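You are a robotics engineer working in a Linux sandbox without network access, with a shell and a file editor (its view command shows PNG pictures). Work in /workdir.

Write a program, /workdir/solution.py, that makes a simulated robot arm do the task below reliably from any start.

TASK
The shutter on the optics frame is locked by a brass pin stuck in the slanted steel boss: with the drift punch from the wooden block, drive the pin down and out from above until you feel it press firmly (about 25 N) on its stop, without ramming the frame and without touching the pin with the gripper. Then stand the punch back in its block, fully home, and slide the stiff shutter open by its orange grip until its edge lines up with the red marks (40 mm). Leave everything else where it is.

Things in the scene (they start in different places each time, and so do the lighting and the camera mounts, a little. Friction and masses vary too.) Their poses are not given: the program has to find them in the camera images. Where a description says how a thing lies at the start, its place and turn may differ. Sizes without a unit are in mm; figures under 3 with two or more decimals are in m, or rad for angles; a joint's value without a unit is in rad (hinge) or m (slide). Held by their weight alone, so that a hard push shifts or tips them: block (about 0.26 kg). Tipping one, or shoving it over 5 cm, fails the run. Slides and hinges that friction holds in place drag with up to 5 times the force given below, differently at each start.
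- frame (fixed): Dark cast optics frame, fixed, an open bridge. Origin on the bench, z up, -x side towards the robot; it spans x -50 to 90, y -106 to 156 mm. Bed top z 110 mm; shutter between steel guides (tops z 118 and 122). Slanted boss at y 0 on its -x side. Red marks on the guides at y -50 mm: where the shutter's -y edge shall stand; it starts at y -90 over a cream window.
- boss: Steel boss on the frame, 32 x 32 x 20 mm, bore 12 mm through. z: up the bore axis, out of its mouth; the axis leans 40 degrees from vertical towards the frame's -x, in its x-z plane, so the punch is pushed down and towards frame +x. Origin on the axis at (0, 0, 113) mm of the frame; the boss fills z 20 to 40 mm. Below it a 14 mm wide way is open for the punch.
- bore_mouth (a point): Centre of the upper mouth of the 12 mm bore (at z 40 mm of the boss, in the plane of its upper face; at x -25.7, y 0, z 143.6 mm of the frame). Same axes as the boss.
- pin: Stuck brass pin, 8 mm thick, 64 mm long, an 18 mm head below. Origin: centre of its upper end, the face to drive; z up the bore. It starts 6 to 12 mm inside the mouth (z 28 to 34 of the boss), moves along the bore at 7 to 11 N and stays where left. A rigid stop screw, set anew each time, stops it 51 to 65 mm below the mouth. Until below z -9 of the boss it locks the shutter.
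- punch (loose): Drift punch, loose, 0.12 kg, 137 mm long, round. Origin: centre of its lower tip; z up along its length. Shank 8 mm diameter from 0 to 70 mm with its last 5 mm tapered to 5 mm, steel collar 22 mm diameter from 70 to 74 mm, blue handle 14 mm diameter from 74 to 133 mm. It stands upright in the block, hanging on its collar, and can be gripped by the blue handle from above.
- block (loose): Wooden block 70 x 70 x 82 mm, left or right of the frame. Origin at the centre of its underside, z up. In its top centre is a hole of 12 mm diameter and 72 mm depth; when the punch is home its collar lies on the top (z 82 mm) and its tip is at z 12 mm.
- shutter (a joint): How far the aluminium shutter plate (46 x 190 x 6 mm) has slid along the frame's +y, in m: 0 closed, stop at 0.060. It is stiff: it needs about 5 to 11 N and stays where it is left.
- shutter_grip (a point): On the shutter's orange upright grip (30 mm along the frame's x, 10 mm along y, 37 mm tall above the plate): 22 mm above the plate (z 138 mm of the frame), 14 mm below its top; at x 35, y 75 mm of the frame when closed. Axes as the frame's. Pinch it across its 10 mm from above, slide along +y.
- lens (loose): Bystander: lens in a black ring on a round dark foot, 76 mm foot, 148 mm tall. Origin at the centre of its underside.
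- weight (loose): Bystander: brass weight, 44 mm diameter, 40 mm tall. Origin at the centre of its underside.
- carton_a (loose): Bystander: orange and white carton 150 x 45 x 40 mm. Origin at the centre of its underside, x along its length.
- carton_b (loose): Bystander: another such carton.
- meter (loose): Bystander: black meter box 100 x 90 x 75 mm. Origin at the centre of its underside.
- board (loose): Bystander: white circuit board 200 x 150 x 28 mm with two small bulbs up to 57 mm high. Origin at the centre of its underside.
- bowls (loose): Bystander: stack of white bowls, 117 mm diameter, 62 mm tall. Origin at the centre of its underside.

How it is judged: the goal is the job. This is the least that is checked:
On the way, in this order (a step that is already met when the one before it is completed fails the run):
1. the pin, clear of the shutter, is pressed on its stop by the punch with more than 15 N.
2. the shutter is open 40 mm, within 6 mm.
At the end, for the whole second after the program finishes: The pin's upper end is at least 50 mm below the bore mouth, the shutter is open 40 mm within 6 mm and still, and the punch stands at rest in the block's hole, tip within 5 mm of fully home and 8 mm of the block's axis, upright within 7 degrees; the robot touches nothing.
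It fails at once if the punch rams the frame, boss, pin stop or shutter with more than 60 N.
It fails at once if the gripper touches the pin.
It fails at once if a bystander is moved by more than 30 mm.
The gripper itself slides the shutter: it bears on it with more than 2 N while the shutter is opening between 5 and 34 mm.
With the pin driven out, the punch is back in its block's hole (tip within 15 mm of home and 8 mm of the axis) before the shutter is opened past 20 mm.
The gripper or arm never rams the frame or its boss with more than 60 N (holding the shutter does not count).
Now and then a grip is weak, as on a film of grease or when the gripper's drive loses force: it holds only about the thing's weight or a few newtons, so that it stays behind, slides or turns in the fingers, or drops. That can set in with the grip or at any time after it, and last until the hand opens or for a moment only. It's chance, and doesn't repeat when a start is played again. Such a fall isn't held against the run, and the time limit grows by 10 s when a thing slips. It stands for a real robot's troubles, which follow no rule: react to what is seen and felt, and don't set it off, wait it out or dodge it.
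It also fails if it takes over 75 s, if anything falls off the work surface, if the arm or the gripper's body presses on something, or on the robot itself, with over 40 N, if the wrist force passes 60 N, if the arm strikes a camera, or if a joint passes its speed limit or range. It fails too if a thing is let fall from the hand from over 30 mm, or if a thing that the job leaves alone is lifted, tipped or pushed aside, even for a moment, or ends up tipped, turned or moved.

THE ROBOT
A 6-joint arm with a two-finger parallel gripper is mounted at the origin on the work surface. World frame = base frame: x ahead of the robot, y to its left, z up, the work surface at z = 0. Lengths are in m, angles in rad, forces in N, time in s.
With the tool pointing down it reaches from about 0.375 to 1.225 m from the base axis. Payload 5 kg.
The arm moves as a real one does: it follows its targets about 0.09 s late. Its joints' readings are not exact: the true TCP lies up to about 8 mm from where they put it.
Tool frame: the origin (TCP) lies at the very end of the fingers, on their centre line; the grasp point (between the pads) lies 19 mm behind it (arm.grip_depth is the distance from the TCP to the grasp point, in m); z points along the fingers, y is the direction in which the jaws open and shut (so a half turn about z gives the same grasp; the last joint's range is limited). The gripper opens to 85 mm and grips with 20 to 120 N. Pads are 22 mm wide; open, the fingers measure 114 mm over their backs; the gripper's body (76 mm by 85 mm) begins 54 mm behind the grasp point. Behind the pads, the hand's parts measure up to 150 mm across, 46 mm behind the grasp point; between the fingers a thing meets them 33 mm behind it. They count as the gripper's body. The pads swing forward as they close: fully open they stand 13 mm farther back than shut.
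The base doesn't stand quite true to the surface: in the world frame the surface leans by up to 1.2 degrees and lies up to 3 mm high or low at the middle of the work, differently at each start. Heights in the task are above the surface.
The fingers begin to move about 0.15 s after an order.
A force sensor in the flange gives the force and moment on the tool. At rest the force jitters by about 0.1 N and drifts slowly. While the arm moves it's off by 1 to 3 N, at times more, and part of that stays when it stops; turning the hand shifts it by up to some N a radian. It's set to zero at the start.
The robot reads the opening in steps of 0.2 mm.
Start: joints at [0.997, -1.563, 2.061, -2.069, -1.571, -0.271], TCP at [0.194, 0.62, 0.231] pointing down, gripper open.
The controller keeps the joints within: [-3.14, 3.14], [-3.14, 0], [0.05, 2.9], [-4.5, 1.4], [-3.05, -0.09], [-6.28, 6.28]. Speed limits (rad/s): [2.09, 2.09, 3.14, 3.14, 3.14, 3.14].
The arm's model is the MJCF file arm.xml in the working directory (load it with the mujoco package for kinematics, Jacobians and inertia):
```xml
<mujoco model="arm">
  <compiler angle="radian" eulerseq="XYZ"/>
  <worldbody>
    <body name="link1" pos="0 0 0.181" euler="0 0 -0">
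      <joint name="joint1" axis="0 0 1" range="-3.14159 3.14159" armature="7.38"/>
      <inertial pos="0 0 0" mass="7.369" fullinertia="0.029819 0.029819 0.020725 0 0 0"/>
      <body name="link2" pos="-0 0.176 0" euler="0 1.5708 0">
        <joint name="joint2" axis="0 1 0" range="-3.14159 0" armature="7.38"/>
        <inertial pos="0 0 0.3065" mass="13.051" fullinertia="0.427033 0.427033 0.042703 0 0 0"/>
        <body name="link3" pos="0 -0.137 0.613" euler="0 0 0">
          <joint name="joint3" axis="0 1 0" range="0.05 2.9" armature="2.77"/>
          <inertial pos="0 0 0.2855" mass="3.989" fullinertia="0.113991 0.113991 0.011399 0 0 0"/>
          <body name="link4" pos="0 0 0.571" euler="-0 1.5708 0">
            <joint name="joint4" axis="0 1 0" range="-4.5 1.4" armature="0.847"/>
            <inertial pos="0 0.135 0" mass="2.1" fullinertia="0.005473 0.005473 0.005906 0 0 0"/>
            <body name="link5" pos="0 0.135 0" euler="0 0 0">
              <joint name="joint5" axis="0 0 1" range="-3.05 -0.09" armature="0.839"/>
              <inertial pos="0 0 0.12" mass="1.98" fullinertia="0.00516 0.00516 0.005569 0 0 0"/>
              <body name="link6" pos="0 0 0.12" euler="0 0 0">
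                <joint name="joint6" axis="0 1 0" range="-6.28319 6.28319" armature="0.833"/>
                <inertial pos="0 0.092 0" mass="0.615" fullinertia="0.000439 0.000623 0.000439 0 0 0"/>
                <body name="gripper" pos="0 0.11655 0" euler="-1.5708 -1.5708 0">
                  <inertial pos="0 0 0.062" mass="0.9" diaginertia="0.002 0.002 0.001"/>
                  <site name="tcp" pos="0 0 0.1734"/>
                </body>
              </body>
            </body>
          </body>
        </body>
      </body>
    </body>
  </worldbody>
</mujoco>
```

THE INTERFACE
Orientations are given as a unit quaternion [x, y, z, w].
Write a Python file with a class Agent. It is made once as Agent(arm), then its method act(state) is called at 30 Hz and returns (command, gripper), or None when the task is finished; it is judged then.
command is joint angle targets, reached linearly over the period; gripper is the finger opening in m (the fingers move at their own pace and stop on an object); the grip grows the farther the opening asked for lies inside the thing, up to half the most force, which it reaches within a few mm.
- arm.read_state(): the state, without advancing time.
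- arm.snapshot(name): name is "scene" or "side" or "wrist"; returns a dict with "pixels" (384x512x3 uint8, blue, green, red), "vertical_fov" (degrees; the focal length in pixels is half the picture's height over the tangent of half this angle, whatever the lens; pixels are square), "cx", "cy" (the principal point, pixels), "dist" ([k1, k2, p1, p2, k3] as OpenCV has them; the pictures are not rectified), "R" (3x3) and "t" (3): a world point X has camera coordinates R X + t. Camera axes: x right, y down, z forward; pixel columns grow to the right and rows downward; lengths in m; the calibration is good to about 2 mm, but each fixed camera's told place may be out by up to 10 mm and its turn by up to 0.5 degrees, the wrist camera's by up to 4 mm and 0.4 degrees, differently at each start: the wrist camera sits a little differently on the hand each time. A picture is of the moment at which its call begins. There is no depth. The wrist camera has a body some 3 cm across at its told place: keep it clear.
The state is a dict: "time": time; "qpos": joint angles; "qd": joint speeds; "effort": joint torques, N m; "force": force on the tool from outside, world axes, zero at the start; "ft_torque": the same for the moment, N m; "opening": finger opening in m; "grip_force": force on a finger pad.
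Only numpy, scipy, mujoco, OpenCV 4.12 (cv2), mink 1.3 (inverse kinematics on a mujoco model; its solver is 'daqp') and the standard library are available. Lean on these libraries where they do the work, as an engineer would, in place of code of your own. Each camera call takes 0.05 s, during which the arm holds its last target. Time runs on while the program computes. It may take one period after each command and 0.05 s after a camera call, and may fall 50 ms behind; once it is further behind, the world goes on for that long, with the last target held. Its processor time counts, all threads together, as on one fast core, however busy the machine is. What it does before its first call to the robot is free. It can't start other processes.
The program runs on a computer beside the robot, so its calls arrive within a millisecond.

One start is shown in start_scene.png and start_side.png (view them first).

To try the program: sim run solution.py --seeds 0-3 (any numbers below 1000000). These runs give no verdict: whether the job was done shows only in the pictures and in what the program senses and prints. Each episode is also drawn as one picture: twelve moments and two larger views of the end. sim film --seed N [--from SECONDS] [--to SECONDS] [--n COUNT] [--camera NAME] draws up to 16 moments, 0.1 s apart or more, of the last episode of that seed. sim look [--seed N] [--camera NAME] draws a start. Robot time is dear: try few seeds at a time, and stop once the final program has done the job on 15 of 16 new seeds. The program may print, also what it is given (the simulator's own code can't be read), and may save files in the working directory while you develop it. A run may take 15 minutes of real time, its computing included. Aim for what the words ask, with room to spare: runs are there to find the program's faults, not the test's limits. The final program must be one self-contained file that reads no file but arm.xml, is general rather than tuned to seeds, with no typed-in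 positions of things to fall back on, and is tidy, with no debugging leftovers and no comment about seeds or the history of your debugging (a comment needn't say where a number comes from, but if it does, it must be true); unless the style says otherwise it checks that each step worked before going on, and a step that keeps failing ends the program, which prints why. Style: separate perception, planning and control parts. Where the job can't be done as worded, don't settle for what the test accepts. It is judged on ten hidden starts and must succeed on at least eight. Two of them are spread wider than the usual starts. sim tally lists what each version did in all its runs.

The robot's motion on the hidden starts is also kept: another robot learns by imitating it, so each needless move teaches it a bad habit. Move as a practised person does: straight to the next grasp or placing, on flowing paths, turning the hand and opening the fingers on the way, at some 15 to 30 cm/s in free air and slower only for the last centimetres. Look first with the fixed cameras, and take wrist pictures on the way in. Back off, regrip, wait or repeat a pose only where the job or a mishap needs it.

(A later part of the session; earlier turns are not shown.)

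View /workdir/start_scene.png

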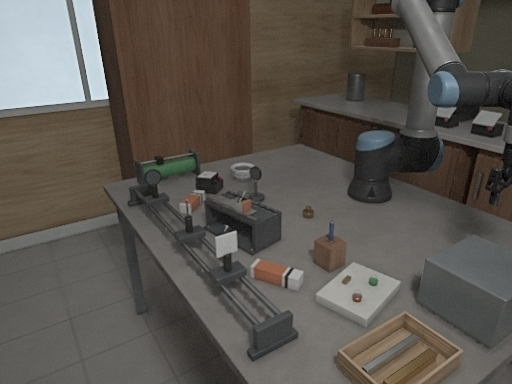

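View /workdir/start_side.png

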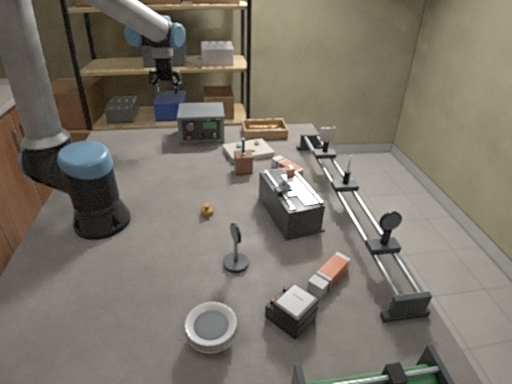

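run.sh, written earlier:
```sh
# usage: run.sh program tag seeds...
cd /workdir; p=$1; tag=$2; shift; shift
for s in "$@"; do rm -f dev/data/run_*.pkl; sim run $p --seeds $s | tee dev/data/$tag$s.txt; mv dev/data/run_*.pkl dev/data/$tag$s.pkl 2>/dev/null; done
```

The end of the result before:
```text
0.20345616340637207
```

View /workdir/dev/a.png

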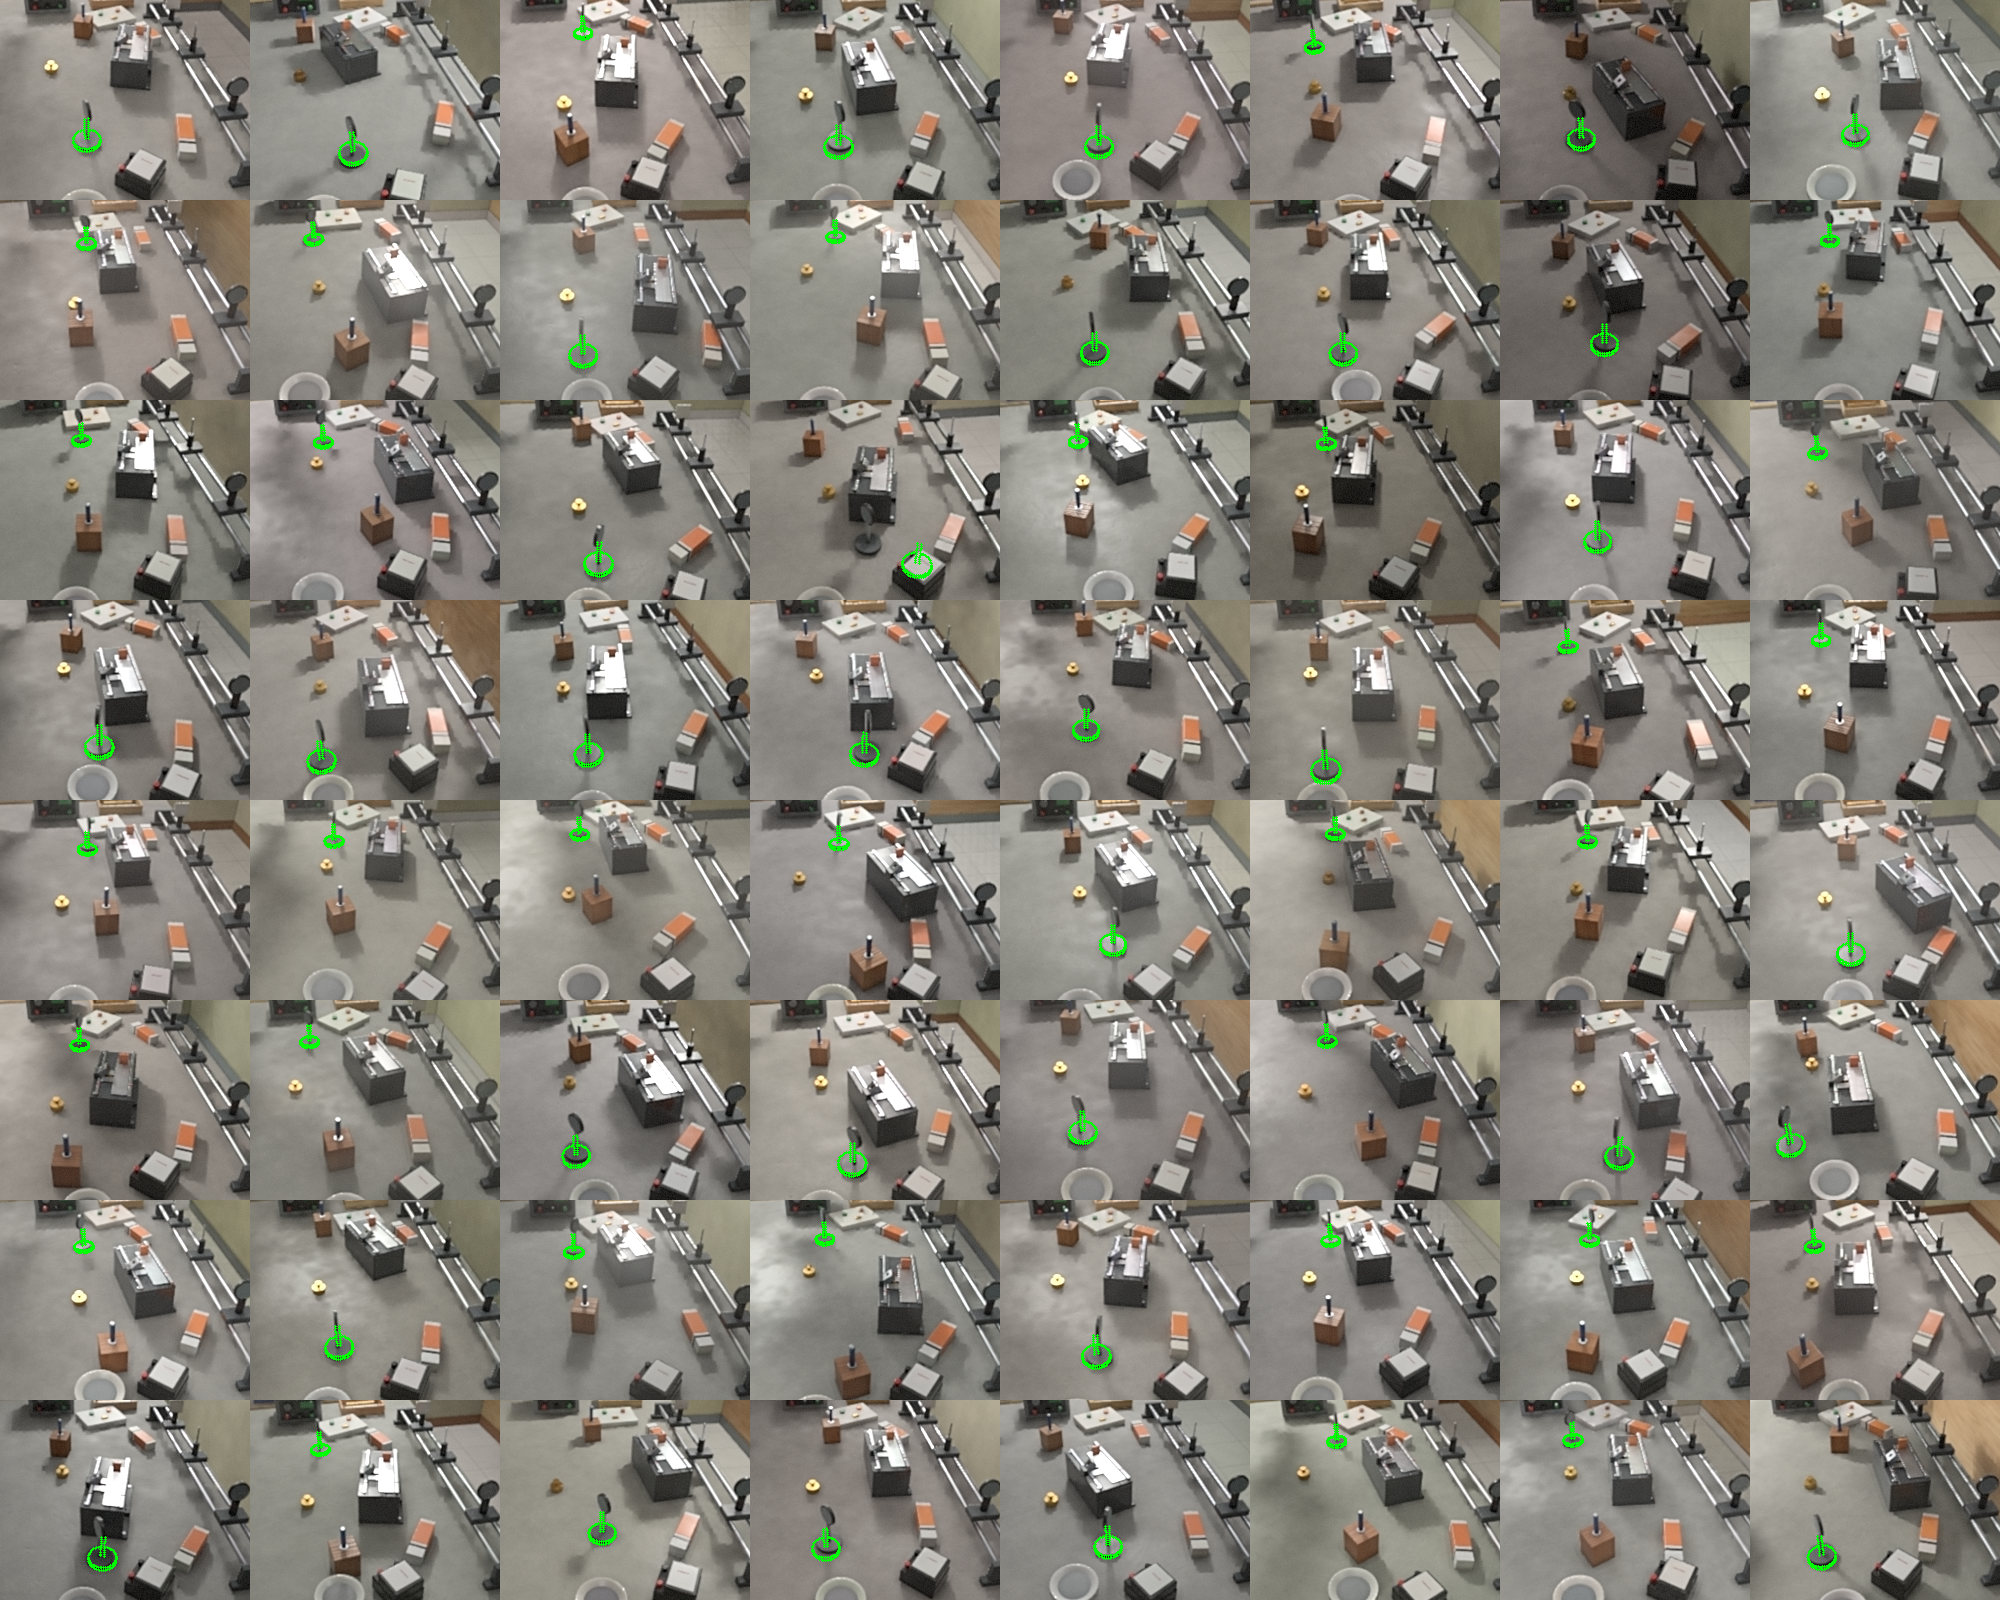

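```bash
cd /workdir && wc -l dev/p*.py && cat dev/p1_geometry.py dev/p2_perception.py
```

```bash
cd /workdir && cat dev/p3_planning.py dev/p4_control.py
```

```bash
cd /workdir && cat dev/p5_task.py; cat dev/inject.py dev/logged.py dev/run.sh; sim tally
```

```text
  224 dev/p1_geometry.py
  482 dev/p2_perception.py
  234 dev/p3_planning.py
  202 dev/p4_control.py
  318 dev/p5_task.py
   10 dev/plot.py
   10 dev/probe0.py
   38 dev/probe1.py
   14 dev/probe2.py
 1532 total
"""Drive the locking pin out with the drift punch, put the punch back and open the shutter.

Parts, in order: geometry and models, perception, planning, control, and the task that joins them.
Poses are 4x4 matrices; lengths are in m unless they are multiplied by MM or passed to Box or Rod.
"""
import itertools
from collections import deque
from dataclasses import dataclass
from functools import cached_property, lru_cache

import cv2
import mink
import mujoco
import numpy as np
from numpy.linalg import inv, norm
from scipy.interpolate import BSpline
from scipy.ndimage import gaussian_filter1d
from scipy.spatial.transform import Rotation

cv2.setNumThreads(1)

MM = 1e-3
DEG = np.pi / 180
PERIOD = 1 / 30
X, Y, Z = np.eye(3)


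class Mishap(Exception):
    """A step went wrong and can be tried again; the text says what happened."""


class Failure(Exception):
    """The job cannot be finished; the text says why."""


# ======================================================================================
# Geometry and models
# ======================================================================================

def pose(position=(0, 0, 0), turn=(0, 0, 0)):
    """The pose at a position, turned by a rotation vector."""
    result = np.eye(4)
    result[:3, :3] = cv2.Rodrigues(np.asarray(turn, float))[0]
    result[:3, 3] = position
    return result


def pose_from_axes(position, z_axis, x_hint):
    """The pose with the given z axis whose x axis lies nearest to the hint."""
    y_axis = unit(np.cross(z_axis, x_hint))
    result = pose(position)
    result[:3, :3] = np.column_stack([np.cross(y_axis, z_axis), y_axis, z_axis])
    return result


def turn_between(start, end):
    """The rotation vector, in world axes, that turns one pose into the other."""
    return Rotation.from_matrix(end[:3, :3] @ start[:3, :3].T).as_rotvec()


def moved(start, shift, turn=(0, 0, 0)):
    """A pose shifted, and turned about its own origin, in world axes."""
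    result = pose(start[:3, 3] + shift, turn)
    result[:3, :3] = result[:3, :3] @ start[:3, :3]
    return result


def at_height(start, height):
    return moved(start, (height - start[2, 3]) * Z)


def apply(transform, points):
    return np.asarray(points) @ transform[:3, :3].T + transform[:3, 3]


def unit(vectors):
    return vectors / np.maximum(norm(vectors, axis=-1, keepdims=True), 1e-12)


def limited(vector, length):
    return vector * min(1.0, length / max(norm(vector), 1e-12))


def sample_lines(lines, spacing):
    """Evenly spaced points on straight lines, as rows of position and tangent."""
    rows = []
    for start, end in lines:
        count = max(1, int(norm(end - start) / spacing))
        share = (np.arange(count)[:, None] + 0.5) / count
        rows.append(np.hstack([start + share * (end - start), np.tile(unit(end - start), (count, 1))]))
    return np.vstack(rows)


class Box:
    """A box given by its spans in mm, in the axes `at`; its edges are sampled every `spacing` mm."""

    def __init__(self, x, y, z, spacing=8, at=np.eye(4)):
        self.low, self.high = np.sort([x, y, z]).T * MM
        self.to_local = inv(at)
        corners = apply(at, list(itertools.product(*zip(self.low, self.high))))
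        self.edges = sample_lines([(corners[i], corners[i | bit]) for bit in (1, 2, 4)
                                   for i in range(8) if not i & bit], spacing * MM)

    def outline(self, eye):
        return self.edges

    def hides(self, points, eye):
        origin = apply(self.to_local, eye)
        rays = apply(self.to_local, points) - origin + 1e-12
        near, far = (self.low + 0.2 * MM - origin) / rays, (self.high - 0.2 * MM - origin) / rays
        enter, leave = np.minimum(near, far).max(axis=1), np.maximum(near, far).min(axis=1)
        return (0 < enter) & (enter < np.minimum(leave, 1))

    def distances(self, points):
        local = apply(self.to_local, points)
        return norm(local - local.clip(self.low, self.high), axis=1)


class Rod:
    """A cylinder or cone along z, given by its end heights and diameters in mm; `rims` lists the ends that show."""

    def __init__(self, z, diameters, rims, spacing=3, at=np.eye(4)):
        self.z, self.radii = np.array(z) * MM, np.array(diameters) / 2 * MM
        self.spacing, self.at, self.to_local = spacing * MM, at, inv(at)
        angles = np.linspace(0, 2 * np.pi, int(2 * np.pi * max(diameters) / spacing), endpoint=False)
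        ring = np.column_stack([np.cos(angles), np.sin(angles), 0 * angles])
        self.rims = [np.hstack([ring * self.radii[end] + Z * self.z[end], np.cross(Z, ring)]) for end in rims]

    def outline(self, eye):
        across = unit(np.cross(Z, apply(self.to_local, eye)))
        flanks = [np.outer(self.radii, side * across) + np.outer(self.z, Z) for side in (-1, 1)]
        rows = np.vstack([*self.rims, sample_lines(flanks, self.spacing)])
        return np.hstack([apply(self.at, rows[:, :3]), rows[:, 3:] @ self.at[:3, :3].T])

    def hides(self, points, eye):
        origin = apply(self.to_local, eye)
        rays = apply(self.to_local, points) - origin + 1e-12
        ends = np.sort((self.z + np.array([0.1, -0.1]) * MM - origin[2]) / rays[:, 2:], axis=1).clip(0, 1)
        nearest = np.clip(-(rays[:, :2] @ origin[:2]) / (rays[:, :2] ** 2).sum(axis=1), *ends.T)
        inside = norm(origin[:2] + nearest[:, None] * rays[:, :2], axis=1) < self.radii.min() - 0.3 * MM
        return inside & (ends[:, 0] < ends[:, 1])


class Lines:
    """Edges without a body, each given by its two ends in mm."""

    def __init__(self, ends, spacing):
        self.edges = sample_lines(np.reshape(ends, (-1, 2, 3)) * MM, spacing * MM)

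    def outline(self, eye):
        return self.edges

    def hides(self, points, eye):
        return np.zeros(len(points), bool)


@dataclass
class Shape:
    """A rigid thing: its parts, the point (mm) it is adjusted about, and how its edges show."""
    parts: list
    centre: tuple = (0, 0, 0)
    contrast: tuple = (1.0, 1.0)        # weights of brightness and of colour


BOSS = pose((0, 0, 113 * MM), -40 * DEG * Y)
MOUTH = BOSS @ pose(40 * MM * Z)
SHUTTER_GRIP = np.array([35, 75, 138]) * MM
SHUTTER_GRIP_WIDTH = 10 * MM
SHUTTER_TRAVEL = 40 * MM
STOP_DEPTHS = (51 * MM, 65 * MM)
BLOCK_MOUTH = pose(82 * MM * Z)
SHANK_LENGTH = 70 * MM
PUNCH_HOME = BLOCK_MOUTH @ pose(-SHANK_LENGTH * Z)
HANDLE_WIDTH = 14 * MM
HANDLE_MIDDLE = 104 * MM
LYING_PITCH = 4 * DEG       # a lying punch rests on its collar and its head

# Sizes that the task does not give (guides, foot, boss seat, shutter lugs) are measured from pictures.
BODY = Shape([Box((-50, 73), (-106, 156), (0, 110)), Box((67, 90), (-106, 156), (0, 8), 16)], (10, 25, 110))
FRAME = Shape(BODY.parts + [
    Box((-34, -26), (-100, 150), (109, 118)), Box((60, 70), (-100, 150), (109, 122)),
    Box((-50, -28), (-17, 17), (109, 132)), Box((-16, 16), (-16, 16), (20, 40), 4, BOSS),
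    Rod((20, 40), (12, 12), [1], 4, BOSS)], (-26, 0, 144))
SHUTTER = Shape([
    Box((12, 58), (-90, 100), (109, 116), 6), Box((20, 50), (70, 80), (115, 152), 4),
    Box((-24, 13), (7, 30), (109, 116), 6), Box((-24, 13), (-30, -7), (109, 116), 6)], (35, 75, 138))
LOCKED_FRAME = Shape(FRAME.parts + SHUTTER.parts, FRAME.centre)
BLOCK = Shape([Box((-35, 35), (-35, 35), (0, 82), 4)], (0, 0, 82), (0.3, 2.5))
WEIGHT = Shape([Box((-23, 23), (-23, 23), (0, 40))])
LENS = Shape([Box((-45, 45), (-45, 45), (0, 150))])
LENS_STAND = Shape([Rod((0, 10), (76, 76), [0, 1], 10), Rod((10, 90), (10, 10), [], 8)])
PUNCH = Shape([
    Rod((0, 5), (5, 8), [0], 2.5), Rod((5, 70), (8, 8), []), Rod((70.5, 74), (21.4, 21.4), [0], 4),
    Rod((74, 133), (13.6, 13.6), [0, 1], 4), Rod((133.2, 137), (10.8, 10.8), [0, 1], 2.5)], (0, 0, 104), (0.8, 2.5))

# Points on the camera's side of the punch (radius and height in mm) and what blue there counts for.
HANDLE_COLOURS = np.array([(7, height, 0.04) for height in range(82, 128, 9)] + [
    (7, 76, 0.08), (7, 130, 0.08), (6.5, 133, 0.1), (9.5, 74, -0.12), (4, 137, -0.15), (0, 137, -0.08), (0, 142, -0.08)])

# Outline of the fully open hand as the wrist camera sees it, in tool axes, measured from pictures.
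OPEN_HAND = Shape([Lines([
    (9.5, -49.6, -15.3, 9.5, -44.4, -15.3), (11.0, -50.1, -21.5, 11.0, -50.0, -47.3),
    (8.0, -42.7, -17.5, -7.0, -43.2, -15.9), (-11.0, -43.5, -18.4, -11.0, -43.1, -34.6),
    (9.5, 44.5, -15.1, 9.5, 49.7, -15.1), (8.0, 42.1, -16.5, -7.0, 43.5, -14.2),
    (-11.0, 43.1, -21.8, -11.0, 43.3, -49.3), (19.0, -30.8, -75.9, 19.0, -21.7, -86.4),
    (5.5, -14.3, -70.0, 5.5, -7.3, -70.0), (5.7, 10.9, -70.0, 5.8, 17.6, -70.0),
    (12.0, 28.3, -76.7, 12.0, 25.1, -80.6), (7.0, -57.5, -31.3, 7.0, -56.9, -45.6)], 2)], (0, 0, -40))

CAMERA_AND_WRIST = [Box((60, 98), (-42, -4), (-162, -125)), Box((-45, 45), (-45, 45), (-300, -170), 16)]


@lru_cache
def hand_shape(opening):
    """Boxes that stand for the hand at an opening, in tool axes."""
    gap = opening / 2 / MM
    tips = -13 * (opening / 0.085) ** 2
    parts = [Box((-38, 38), (-43, 43), (-170, -100)), Box((-8, 8), (-60, 60), (-100, -68))]
    for side in (-1, 1):
        parts.append(Box((-11, 11), (side * gap, side * (gap + 15)), (tips - 40, tips)))
        parts.append(Box((-12, 12), (side * (gap + 4), side * (gap + 36)), (-100, tips - 40)))
        parts.append(Box((-20, 20), (side * gap, side * (gap + 25)), (-100, tips - 64)))
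    return Shape(parts)


# ======================================================================================
# Perception
# ======================================================================================

def lookup(image, pixels):
    """Image values at an array (rows, columns, 2) of fractional pixels; zero outside."""
    return cv2.remap(image, np.asarray(pixels, np.float32), None, cv2.INTER_LINEAR)


def blur(image, sigma):
    return cv2.GaussianBlur(image, (0, 0), sigma)


def camera_pose(shot):
    to_camera = pose(shot["t"])
    to_camera[:3, :3] = shot["R"]
    return inv(to_camera)


class EdgeImage:
    """A picture prepared for finding edges, with brightness and colour weighted apart."""

    def __init__(self, pixels, brightness, colour):
        mix = colour * np.eye(3) + (brightness - colour) * np.tile([0.114, 0.587, 0.299], (3, 1))
        self.tones = blur(cv2.transform(np.sqrt(pixels + 8), mix), 0.6 if colour == 1 else 0.8)

    @cached_property
    def slopes(self):
        """Colour structure tensor (xx - yy, 2 xy), scaled so that all clear edges count alike."""
        dx, dy = (cv2.Sobel(self.tones, -1, *order, scale=0.25) for order in ((1, 0), (0, 1)))
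        xx, yy, xy = (cv2.transform(product, np.ones((1, 3))) for product in (dx * dx, dy * dy, dx * dy))
        scale = 1 / (xx + yy + 0.5)
        return blur(cv2.merge([(xx - yy) * scale, 2 * xy * scale]), 1.2)

    def nearest_edges(self, pixels, normals, reach):
        """Offset along each normal to the likeliest picture edge, and how clear it is (0 to 1)."""
        radius = int(2 * reach) + 3
        steps = np.arange(-radius, radius + 1)
        line = pixels[:, None] + steps[:, None] * normals[:, None]
        sideways = (normals[:, ::-1] * (1, -1))[:, None]
        profile = sum(lookup(self.tones, line + k * sideways) for k in (-1.5, 0, 1.5)) / 3
        slope = norm(profile[:, 2:] - profile[:, :-2], axis=2)
        before, peak, after = slope[:, :-2], slope[:, 1:-1], slope[:, 2:]
        is_peak = (peak >= before) & (peak > after) & (peak > 0.3)
        offset = steps[2:-2] + is_peak * 0.5 * (before - after) / np.minimum(before - 2 * peak + after, -1e-6)
        best = (is_peak * np.minimum(peak, 2.5) * np.exp(-0.5 * (offset / reach) ** 2)).argmax(axis=1)
        rows = np.arange(len(pixels))
        return offset[rows, best], (is_peak * np.minimum(peak / 1.5, 1))[rows, best]


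class View:
    """A picture, its camera's pose, the screens (shape, pose) in its way and the tool's pose at the time."""

    def __init__(self, shot, camera, screens=(), tool=None):
        self.pixels = shot["pixels"].astype(np.float32)
        self.focal = float(len(self.pixels) / 2 / np.tan(shot["vertical_fov"] * DEG / 2))
        self.principal = float(shot["cx"]), float(shot["cy"])
        self.distortion = np.asarray(shot["dist"])
        self.to_camera, self.eye = inv(camera), camera[:3, 3]
        self.screens, self.tool = list(screens), tool
        self._edge_images = {}

    def project(self, points, shifts=None):
        """Pixels of world points; with world shifts, one row of pixels for each shift."""
        local = np.moveaxis(apply(self.to_camera, points), -1, 0).astype(np.float32, order="C")
        if shifts is not None:
            local = local[:, None] + (self.to_camera[:3, :3] @ shifts.T).astype(np.float32)[..., None]
        x, y = local[:2] / np.maximum(local[2], 1e-3)
        r2 = np.minimum(x * x + y * y, 2.0)
        k1, k2, _, _, k3 = self.distortion.tolist()
        scale = self.focal * (1 + r2 * (k1 + r2 * (k2 + r2 * k3)))
        return np.stack([x * scale + self.principal[0], y * scale + self.principal[1]], axis=-1)

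    @cached_property
    def warmth(self):
        """How orange or brown each pixel is, whatever its brightness."""
        blue, green, red = cv2.split(self.pixels)
        return (red - green) / (blue + green + red + 30)

    @cached_property
    def blueness(self):
        blue, green, red = cv2.split(self.pixels)
        return (blue - (red + green) / 2) / (blue + green + red + 30)

    @cached_property
    def blue(self):
        """1 where a pixel has the colour of the punch's handle, 0 where it clearly has not."""
        blue, green, red = cv2.split(self.pixels)
        return np.clip((blur((blue - green) / (blue + green + red + 30), 0.8) - 0.03) / 0.035, 0, 1)

    def edge_image(self, shape):
        if shape.contrast not in self._edge_images:
            self._edge_images[shape.contrast] = EdgeImage(self.pixels, *shape.contrast)
        return self._edge_images[shape.contrast]

    def on_plane(self, pixels, height):
        """The points at a height that some pixels show."""
        matrix = np.array([[self.focal, 0, self.principal[0]], [0, self.focal, self.principal[1]], [0, 0, 1]])
        flat = cv2.undistortPoints(np.reshape(pixels, (-1, 1, 2)), matrix, self.distortion)[:, 0]
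        rays = np.column_stack([flat, np.ones(len(flat))]) @ self.to_camera[:3, :3]
        return self.eye + rays * (height - self.eye[2]) / rays[:, 2:]

    def edges(self, shape, at, screens=()):
        """The shape's visible edge points (its own axes), their pixels and their image normals."""
        eye = apply(inv(at), self.eye)
        rows = np.vstack([part.outline(eye) for part in shape.parts])
        world = apply(at, rows[:, :3])
        pixels = self.project(world)
        along = self.project(world + rows[:, 3:] @ at[:3, :3].T * MM) - pixels
< truncated lines 344-426 >
...e) - blur(image, 3.3 * size), np.ones((3, 3))).clip(0, 0.04)


class Survey:
    """Finds things on the bench with the fixed cameras, to a centimetre or two."""

    def __init__(self, views):
        self.views = views
        self.grid = np.stack(np.meshgrid(np.arange(0.1, 1.0, 0.005), np.arange(-0.7, 0.7, 0.005)), axis=-1)

    def _from_above(self, view, image, height):
        return lookup(image, view.project(np.dstack([self.grid, np.full(self.grid.shape[:2], height)])))

    def _peaks(self, evidence, count):
        evidence = blur(evidence, 1)
        for _ in range(count):
            place = self.grid[np.unravel_index(evidence.argmax(), evidence.shape)]
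            yield np.r_[place, 0], evidence.max()
            evidence = evidence * (norm(self.grid - place, axis=2) > 0.04)

    def frame(self):
        """Orange spots at the height of the shutter's grip propose places; the body's edges decide."""
        evidence = np.prod([self._from_above(view, spots(view.warmth, 1.5), SHUTTER_GRIP[2]) + 0.002
                            for view in self.views], axis=0)
        shifts = shift_grid(12, 12, step=4)
        options = []
        for place, _ in self._peaks(evidence, 3):
            for yaw in np.arange(-60, 61, 3) * DEG:
                at = pose(place, yaw * Z) @ pose(-SHUTTER_GRIP * (1, 1, 0))
                scores = [edge_scores(view, BODY, at, shifts, most=80) for view in self.views]
                shift = np.mean([shifts[score.argmax()] for score in scores], axis=0)
                options.append((np.mean([score.max() for score in scores]), at @ pose(shift / 2)))
        return max(options, key=lambda option: option[0])[::-1]

    def block(self):
        """The place where both cameras see wood with a blue handle above it."""
        evidence = 1.0
        for view in self.views:
            warmth = view.warmth
            wood = blur(np.clip((warmth - np.median(warmth[::4, ::4])) / 0.05, 0, 1), 3)
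            handle = spots(view.blueness, 1.2)
            evidence = evidence * self._from_above(view, wood, 0.05) * (self._from_above(view, handle, 0.118) + 0.003)
        place, strength = next(self._peaks(evidence, 1))
        return pose(place), strength

    def lens(self, frame):
        """The place, away from the frame, where both cameras see the edges of the lens's foot and post."""
        shifts = shift_grid(68, 68, step=4)
        options = []
        for x, y in itertools.product(np.arange(0.25, 0.8, 0.12), np.arange(-0.54, 0.55, 0.12)):
            scores = sum(cv2.dilate(edge_scores(view, LENS_STAND, pose((x, y, 0)), shifts).reshape(35, 35), np.ones((5, 5)))
                         for view in self.views).ravel()
            places = shifts + (x, y, 0)
            scores *= BODY.parts[0].distances(apply(inv(frame), places)) > 0.04
            options.append((scores.max(), places[scores > scores.max() - 1e-3].mean(axis=0)))
        return pose(max(options, key=lambda option: option[0])[1])

    def handle(self, near):
        """The likeliest place of the blue handle lying within reach of a point."""
        nearness = np.exp(-0.5 * (norm(self.grid - near[:2], axis=2) / 0.4) ** 2).astype(np.float32)
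        handles = [spots(view.blueness, 1.2) for view in self.views]
        evidence = np.max([np.prod([self._from_above(view, handle, height) + 0.003
                                    for view, handle in zip(self.views, handles)], axis=0)
                           for height in (0.01, 0.04, 0.125)], axis=0)
        return next(self._peaks(evidence * nearness, 1))[0]


def calibrate_mount(shot, told_mount):
    """The wrist camera's true pose on the hand, from a picture of the open fingers."""
    view = View(shot, told_mount)
    hand, _ = search_pose(view, OPEN_HAND, np.eye(4), shift_grid(4, 4, 4, step=1))
    hand, matched = fit_pose(view, OPEN_HAND, hand, (2, 2, 2, 0.15, 0.15, 0.15), reaches=(2, 1.2, 1))
    return inv(hand) @ told_mount, matched


def lying_punch(view, bench_height):
    """The best pose for a punch lying level where the picture has its largest blue patch, or None."""
    count, labels, stats, _ = cv2.connectedComponentsWithStats((view.blue > 0.5).astype(np.uint8))
    options = []
    for label in sorted(range(1, count), key=lambda label: -stats[label, cv2.CC_STAT_AREA])[:3]:
        if stats[label, cv2.CC_STAT_AREA] < 40:
            break
        pixels = np.argwhere(labels == label)[:, ::-1].astype(float)
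        for height in bench_height + np.array([9, 22, 37, 50, 70, 91, 119, 128]) * MM:
            patch = view.on_plane(pixels, height)
            middle = patch.mean(axis=0)
            length = np.linalg.eigh(np.cov(patch.T))[1][:, -1]
            for axis in (length, -length):
                axis = unit(axis - LYING_PITCH * Z)
                guess = pose_from_axes(middle - HANDLE_MIDDLE * axis, axis, np.cross(Z, axis))
                options.append(search_pose(view, PUNCH, guess, shift_grid(2, 0, 6, step=2), score=punch_scores))
    return max(options, key=lambda option: option[1], default=(None, 0.0))


def brass_weight(view, bench_height):
    """The pose of the picture's largest brass-coloured patch, or None."""
    blue, green, red = cv2.split(blur(view.pixels, 1))
    brass = (green - blue > 0.08 * (blue + green + red + 30)) & (green - blue > red - green)
    count, _, stats, centres = cv2.connectedComponentsWithStats(brass.astype(np.uint8))
    sizes = [(stats[label, cv2.CC_STAT_AREA], label) for label in range(1, count)]
    size, label = max((entry for entry in sizes if entry[0] < 3000), default=(0, 0))
    return pose(view.on_plane(centres[label], bench_height + 0.02)[0] - 0.02 * Z) if size > 100 else None


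class World:
    """What is known of the things, kept up to date from pictures.

    Wrist pictures put each thing where the joint readings say the hand would meet it,
    so the arm's own errors drop out close to where a picture was taken.
    """

    GOOD_MATCH = 0.55       # share of a thing's edges that must be found
    GOOD_PUNCH = 0.52       # least punch score

    def __init__(self, tool, shots):
        told_mount = inv(tool) @ camera_pose(shots["wrist"])
        self._mount, matched = calibrate_mount(shots["wrist"], told_mount)
        if matched < self.GOOD_MATCH:
            print("The fingers were not recognised; using the told place of the wrist camera.")
            self._mount = told_mount
        survey = self._survey(shots)
        self.frame, frame_score = survey.frame()
        self.block, block_score = survey.block()
        if frame_score < 0.18 or block_score < 5e-5:
            raise Failure("the fixed cameras do not show both the frame and the block")
        self._frame_seen = self._block_seen = False
        self.travel = 0.0                       # of the shutter
        self.punch = self.block @ PUNCH_HOME    # where it stands or lies when not held
        self.held = None                        # its pose in tool axes when held
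        self.held_exact = False
        self._held_as_seen = None
        self._weight = None

    @staticmethod
    def _survey(shots):
        return Survey([View(shots[name], camera_pose(shots[name])) for name in ("scene", "side")])

    @property
    def bore(self):
        return self.frame @ MOUTH

    @property
    def socket(self):
        """The mouth of the block's hole."""
        return self.block @ BLOCK_MOUTH

    @property
    def shutter(self):
        return self.frame @ pose(self.travel * Y)

    @property
    def fixtures(self):
        return [(FRAME, self.frame), (SHUTTER, self.shutter), (BLOCK, self.block)]

    @property
    def obstacles(self):
        return self.fixtures + ([] if self._weight is None else [(WEIGHT, self._weight)])

    def wrist_view(self, shot, tool, opening):
        return View(shot, tool @ self._mount, [(hand_shape(opening), tool)], tool)

    def _punch_screen(self, view):
        return [(PUNCH, self.punch if self.held is None else view.tool @ self.held)]

    def _locate(self, view, shape, guess, reach, yaws, spread, screens):
        """Search within `reach` mm and some yaws (degrees) of a guess, then fit; None if nothing matches."""
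        shifts = shift_grid(reach, reach, step=4 if reach > 12 else 2)
        found, _ = search_pose(view, shape, guess, shifts, np.outer(yaws, DEG * Z), screens)
        found, matched = fit_pose(view, shape, found, spread, screens, (4, 3, 2, 2, 1.2, 1) if reach > 12 else (2, 1.2, 1))
        return found if matched >= self.GOOD_MATCH else None

    def see_block(self, view):
        screens = [(BODY, self.frame)]
        block = None
        if self._block_seen:
            height_spread = 3 if self.held is None else 0.4
            block = self._locate(view, BLOCK, self.block, 10, [0], (3, 3, height_spread, 0.2, 0.2, 3),
                                 screens + self._punch_screen(view))
        if block is None:
            block = self._locate(view, BLOCK, self.block, 32, range(0, 90, 9), (5, 5, 8, 0.4, 0.4, 5), screens)
        if block is None:
            return False
        self.block, self._block_seen = block, True
        if not self._frame_seen:
            self.frame = at_height(self.frame, block[2, 3])
        return True

    def see_frame(self, view):
        """Update the frame while the shutter is still closed."""
        screens = self._punch_screen(view)
        frame = None
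        if self._frame_seen:
            frame = self._locate(view, LOCKED_FRAME, self.frame, 10, [0], (3, 3, 3, 0.7, 0.7, 0.7), screens)
        if frame is None:
            frame = self._locate(view, LOCKED_FRAME, self.frame, 28, range(-4, 5, 2), (5, 5, 8, 1, 1, 2), screens)
        if frame is None:
            return False
        self.frame, self._frame_seen = frame, True
        return True

    def see_shutter(self, view):
        """Update the frame and, against it, the shutter's travel."""
        frame, frame_matched = fit_pose(view, FRAME, self.frame, (1, 1, 1, 0.2, 0.2, 0.2), [(SHUTTER, self.shutter)])
        screens = [(FRAME, frame)]
        guess, _ = search_pose(view, SHUTTER, frame @ pose(self.travel * Y), shift_grid(y=45, step=1), screens=screens)
        shutter, matched = fit_pose(view, SHUTTER, guess, (0, 3, 0, 0, 0, 0), screens)
        if min(matched, frame_matched) < 0.4:
            return False
        self.frame, self.travel = frame, (inv(frame) @ shutter)[1, 3]
        return True

    def _fit_held(self, view, guess, shifts, angles):
        """The punch's pose in tool axes and its score; between flat pads it can only slide and swing."""
        found, _ = search_pose(view, PUNCH, view.tool @ guess, shifts, np.outer(angles, DEG * X), self.fixtures, punch_scores)
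        swing = 0.3 + np.ptp(angles) / 8
        found, _ = fit_pose(view, PUNCH, found, (0.5, 1, 1.5, swing, 0.1, 0), self.fixtures, (1.5, 1))
        return inv(view.tool) @ found, punch_scores(view, PUNCH, found, shift_grid(), self.fixtures)[0]

    def see_grasp(self, view, exact):
        """Note how the punch sits in the fingers that have just closed on it.

        If it stood `exact`ly where it was thought to, that says more than a picture of the held punch.
        """
        held = inv(view.tool) @ self.punch
        along = unit(held[:3, 2] * (1, 0, 1))       # the pads centre the punch and line it up
        self.held = pose_from_axes(apply(held, HANDLE_MIDDLE * Z) * (1, 0, 1) - HANDLE_MIDDLE * along, along, Y)
        shifts, angles = (shift_grid(0, 2, 8, step=1), [0]) if exact else (shift_grid(0, 6, 8, step=1), (-3, 0, 3))
        self._held_as_seen, _ = self._fit_held(view, self.held, shifts, angles)
        self.held_exact = exact and norm((self._held_as_seen - self.held)[:3, 3]) < 3.5 * MM
        if not self.held_exact:
            self.held = self._held_as_seen

    def see_slip(self, view):
        """Whether the punch has moved in the fingers; keeps its pose there up to date."""
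        before = self._held_as_seen
        kept, kept_score = self._fit_held(view, before, shift_grid(0, 1, 1, step=1), [0])
        rough, _ = search_pose(view, PUNCH, view.tool @ before @ pose(-12 * MM * Z), shift_grid(0, 6, 32, step=2),
                               np.outer(range(-35, 36, 5), DEG * X), score=punch_scores)
        found, score = self._fit_held(view, inv(view.tool) @ rough, shift_grid(0, 2, 5, step=1), (-2, 0, 2))
        marks = np.outer([0, 74, 137] if self.held_exact else [74, 137], Z) * MM
        pixels = [view.project(apply(view.tool @ at, marks)) for at in (before, found)]
        slipped = score > kept_score + 0.08 and norm(pixels[1] - pixels[0], axis=1).max() > 6.5
        if slipped or not self.held_exact:
            self.held = self._held_as_seen = found if score > kept_score + 0.02 else kept
            self.held_exact = False
        return slipped

    def _find_punch(self, view, guesses, shifts, turns):
        found, score = max((search_pose(view, PUNCH, guess, shifts, turns, self.fixtures, punch_scores)
                            for guess in guesses), key=lambda option: option[1])
        return found if score >= self.GOOD_PUNCH else None

    def see_punch_in_block(self, view):
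        home = self.block @ PUNCH_HOME
        if self._find_punch(view, [home], shift_grid(6, 6, 3, step=1.5), [(0, 0, 0)]) is None:
            return False
        self.punch = home
        return True

    def see_punch_in_bore(self, view):
        """A punch left in the bore sags in it; it is noted as on the axis, where the fingers will lift it."""
        guesses = [self.bore @ pose(-2 * MM * X, -sag * DEG * Y) @ pose(-depth * MM * Z)
                   for depth in (58, 44, 30) for sag in (0, 4, 8, 12)]
        found = self._find_punch(view, guesses, shift_grid(3, 3, 8, step=1.5), [(0, 0, 0)])
        if found is None:
            return False
        self.punch = self.bore @ pose(apply(inv(self.bore), found[:3, 3])[2] * Z)
        return True

    def see_punch_lying(self, view):
        """Update the lying punch's pose from a guess that is good to some millimetres."""
        turns = [np.array([pitch, yaw, 0]) * DEG for pitch in (-3, 0, 3) for yaw in (-2, 0, 2)]
        found = self._find_punch(view, [self.punch], shift_grid(6, 9, 6, step=1.5), turns)
        if found is None:
            return False
        self.punch, _ = fit_pose(view, PUNCH, found, (2, 2, 2, 1, 2, 0), reaches=(2, 1.2, 1))
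        return True

    def find_fallen_punch(self, view):
        """Search a whole picture for the lying punch, and for the weight that may stand beside it."""
        found, score = lying_punch(view, self.block[2, 3])
        if score < self.GOOD_PUNCH:
            return False
        self.punch, _ = fit_pose(view, PUNCH, found, (2, 1, 2, 0.5, 2, 0), reaches=(2, 1.2, 1))
        self._weight = brass_weight(view, self.block[2, 3])
        return True

    def guess_fallen_punch(self, shots, near):
        return self._survey(shots).handle(near)
```

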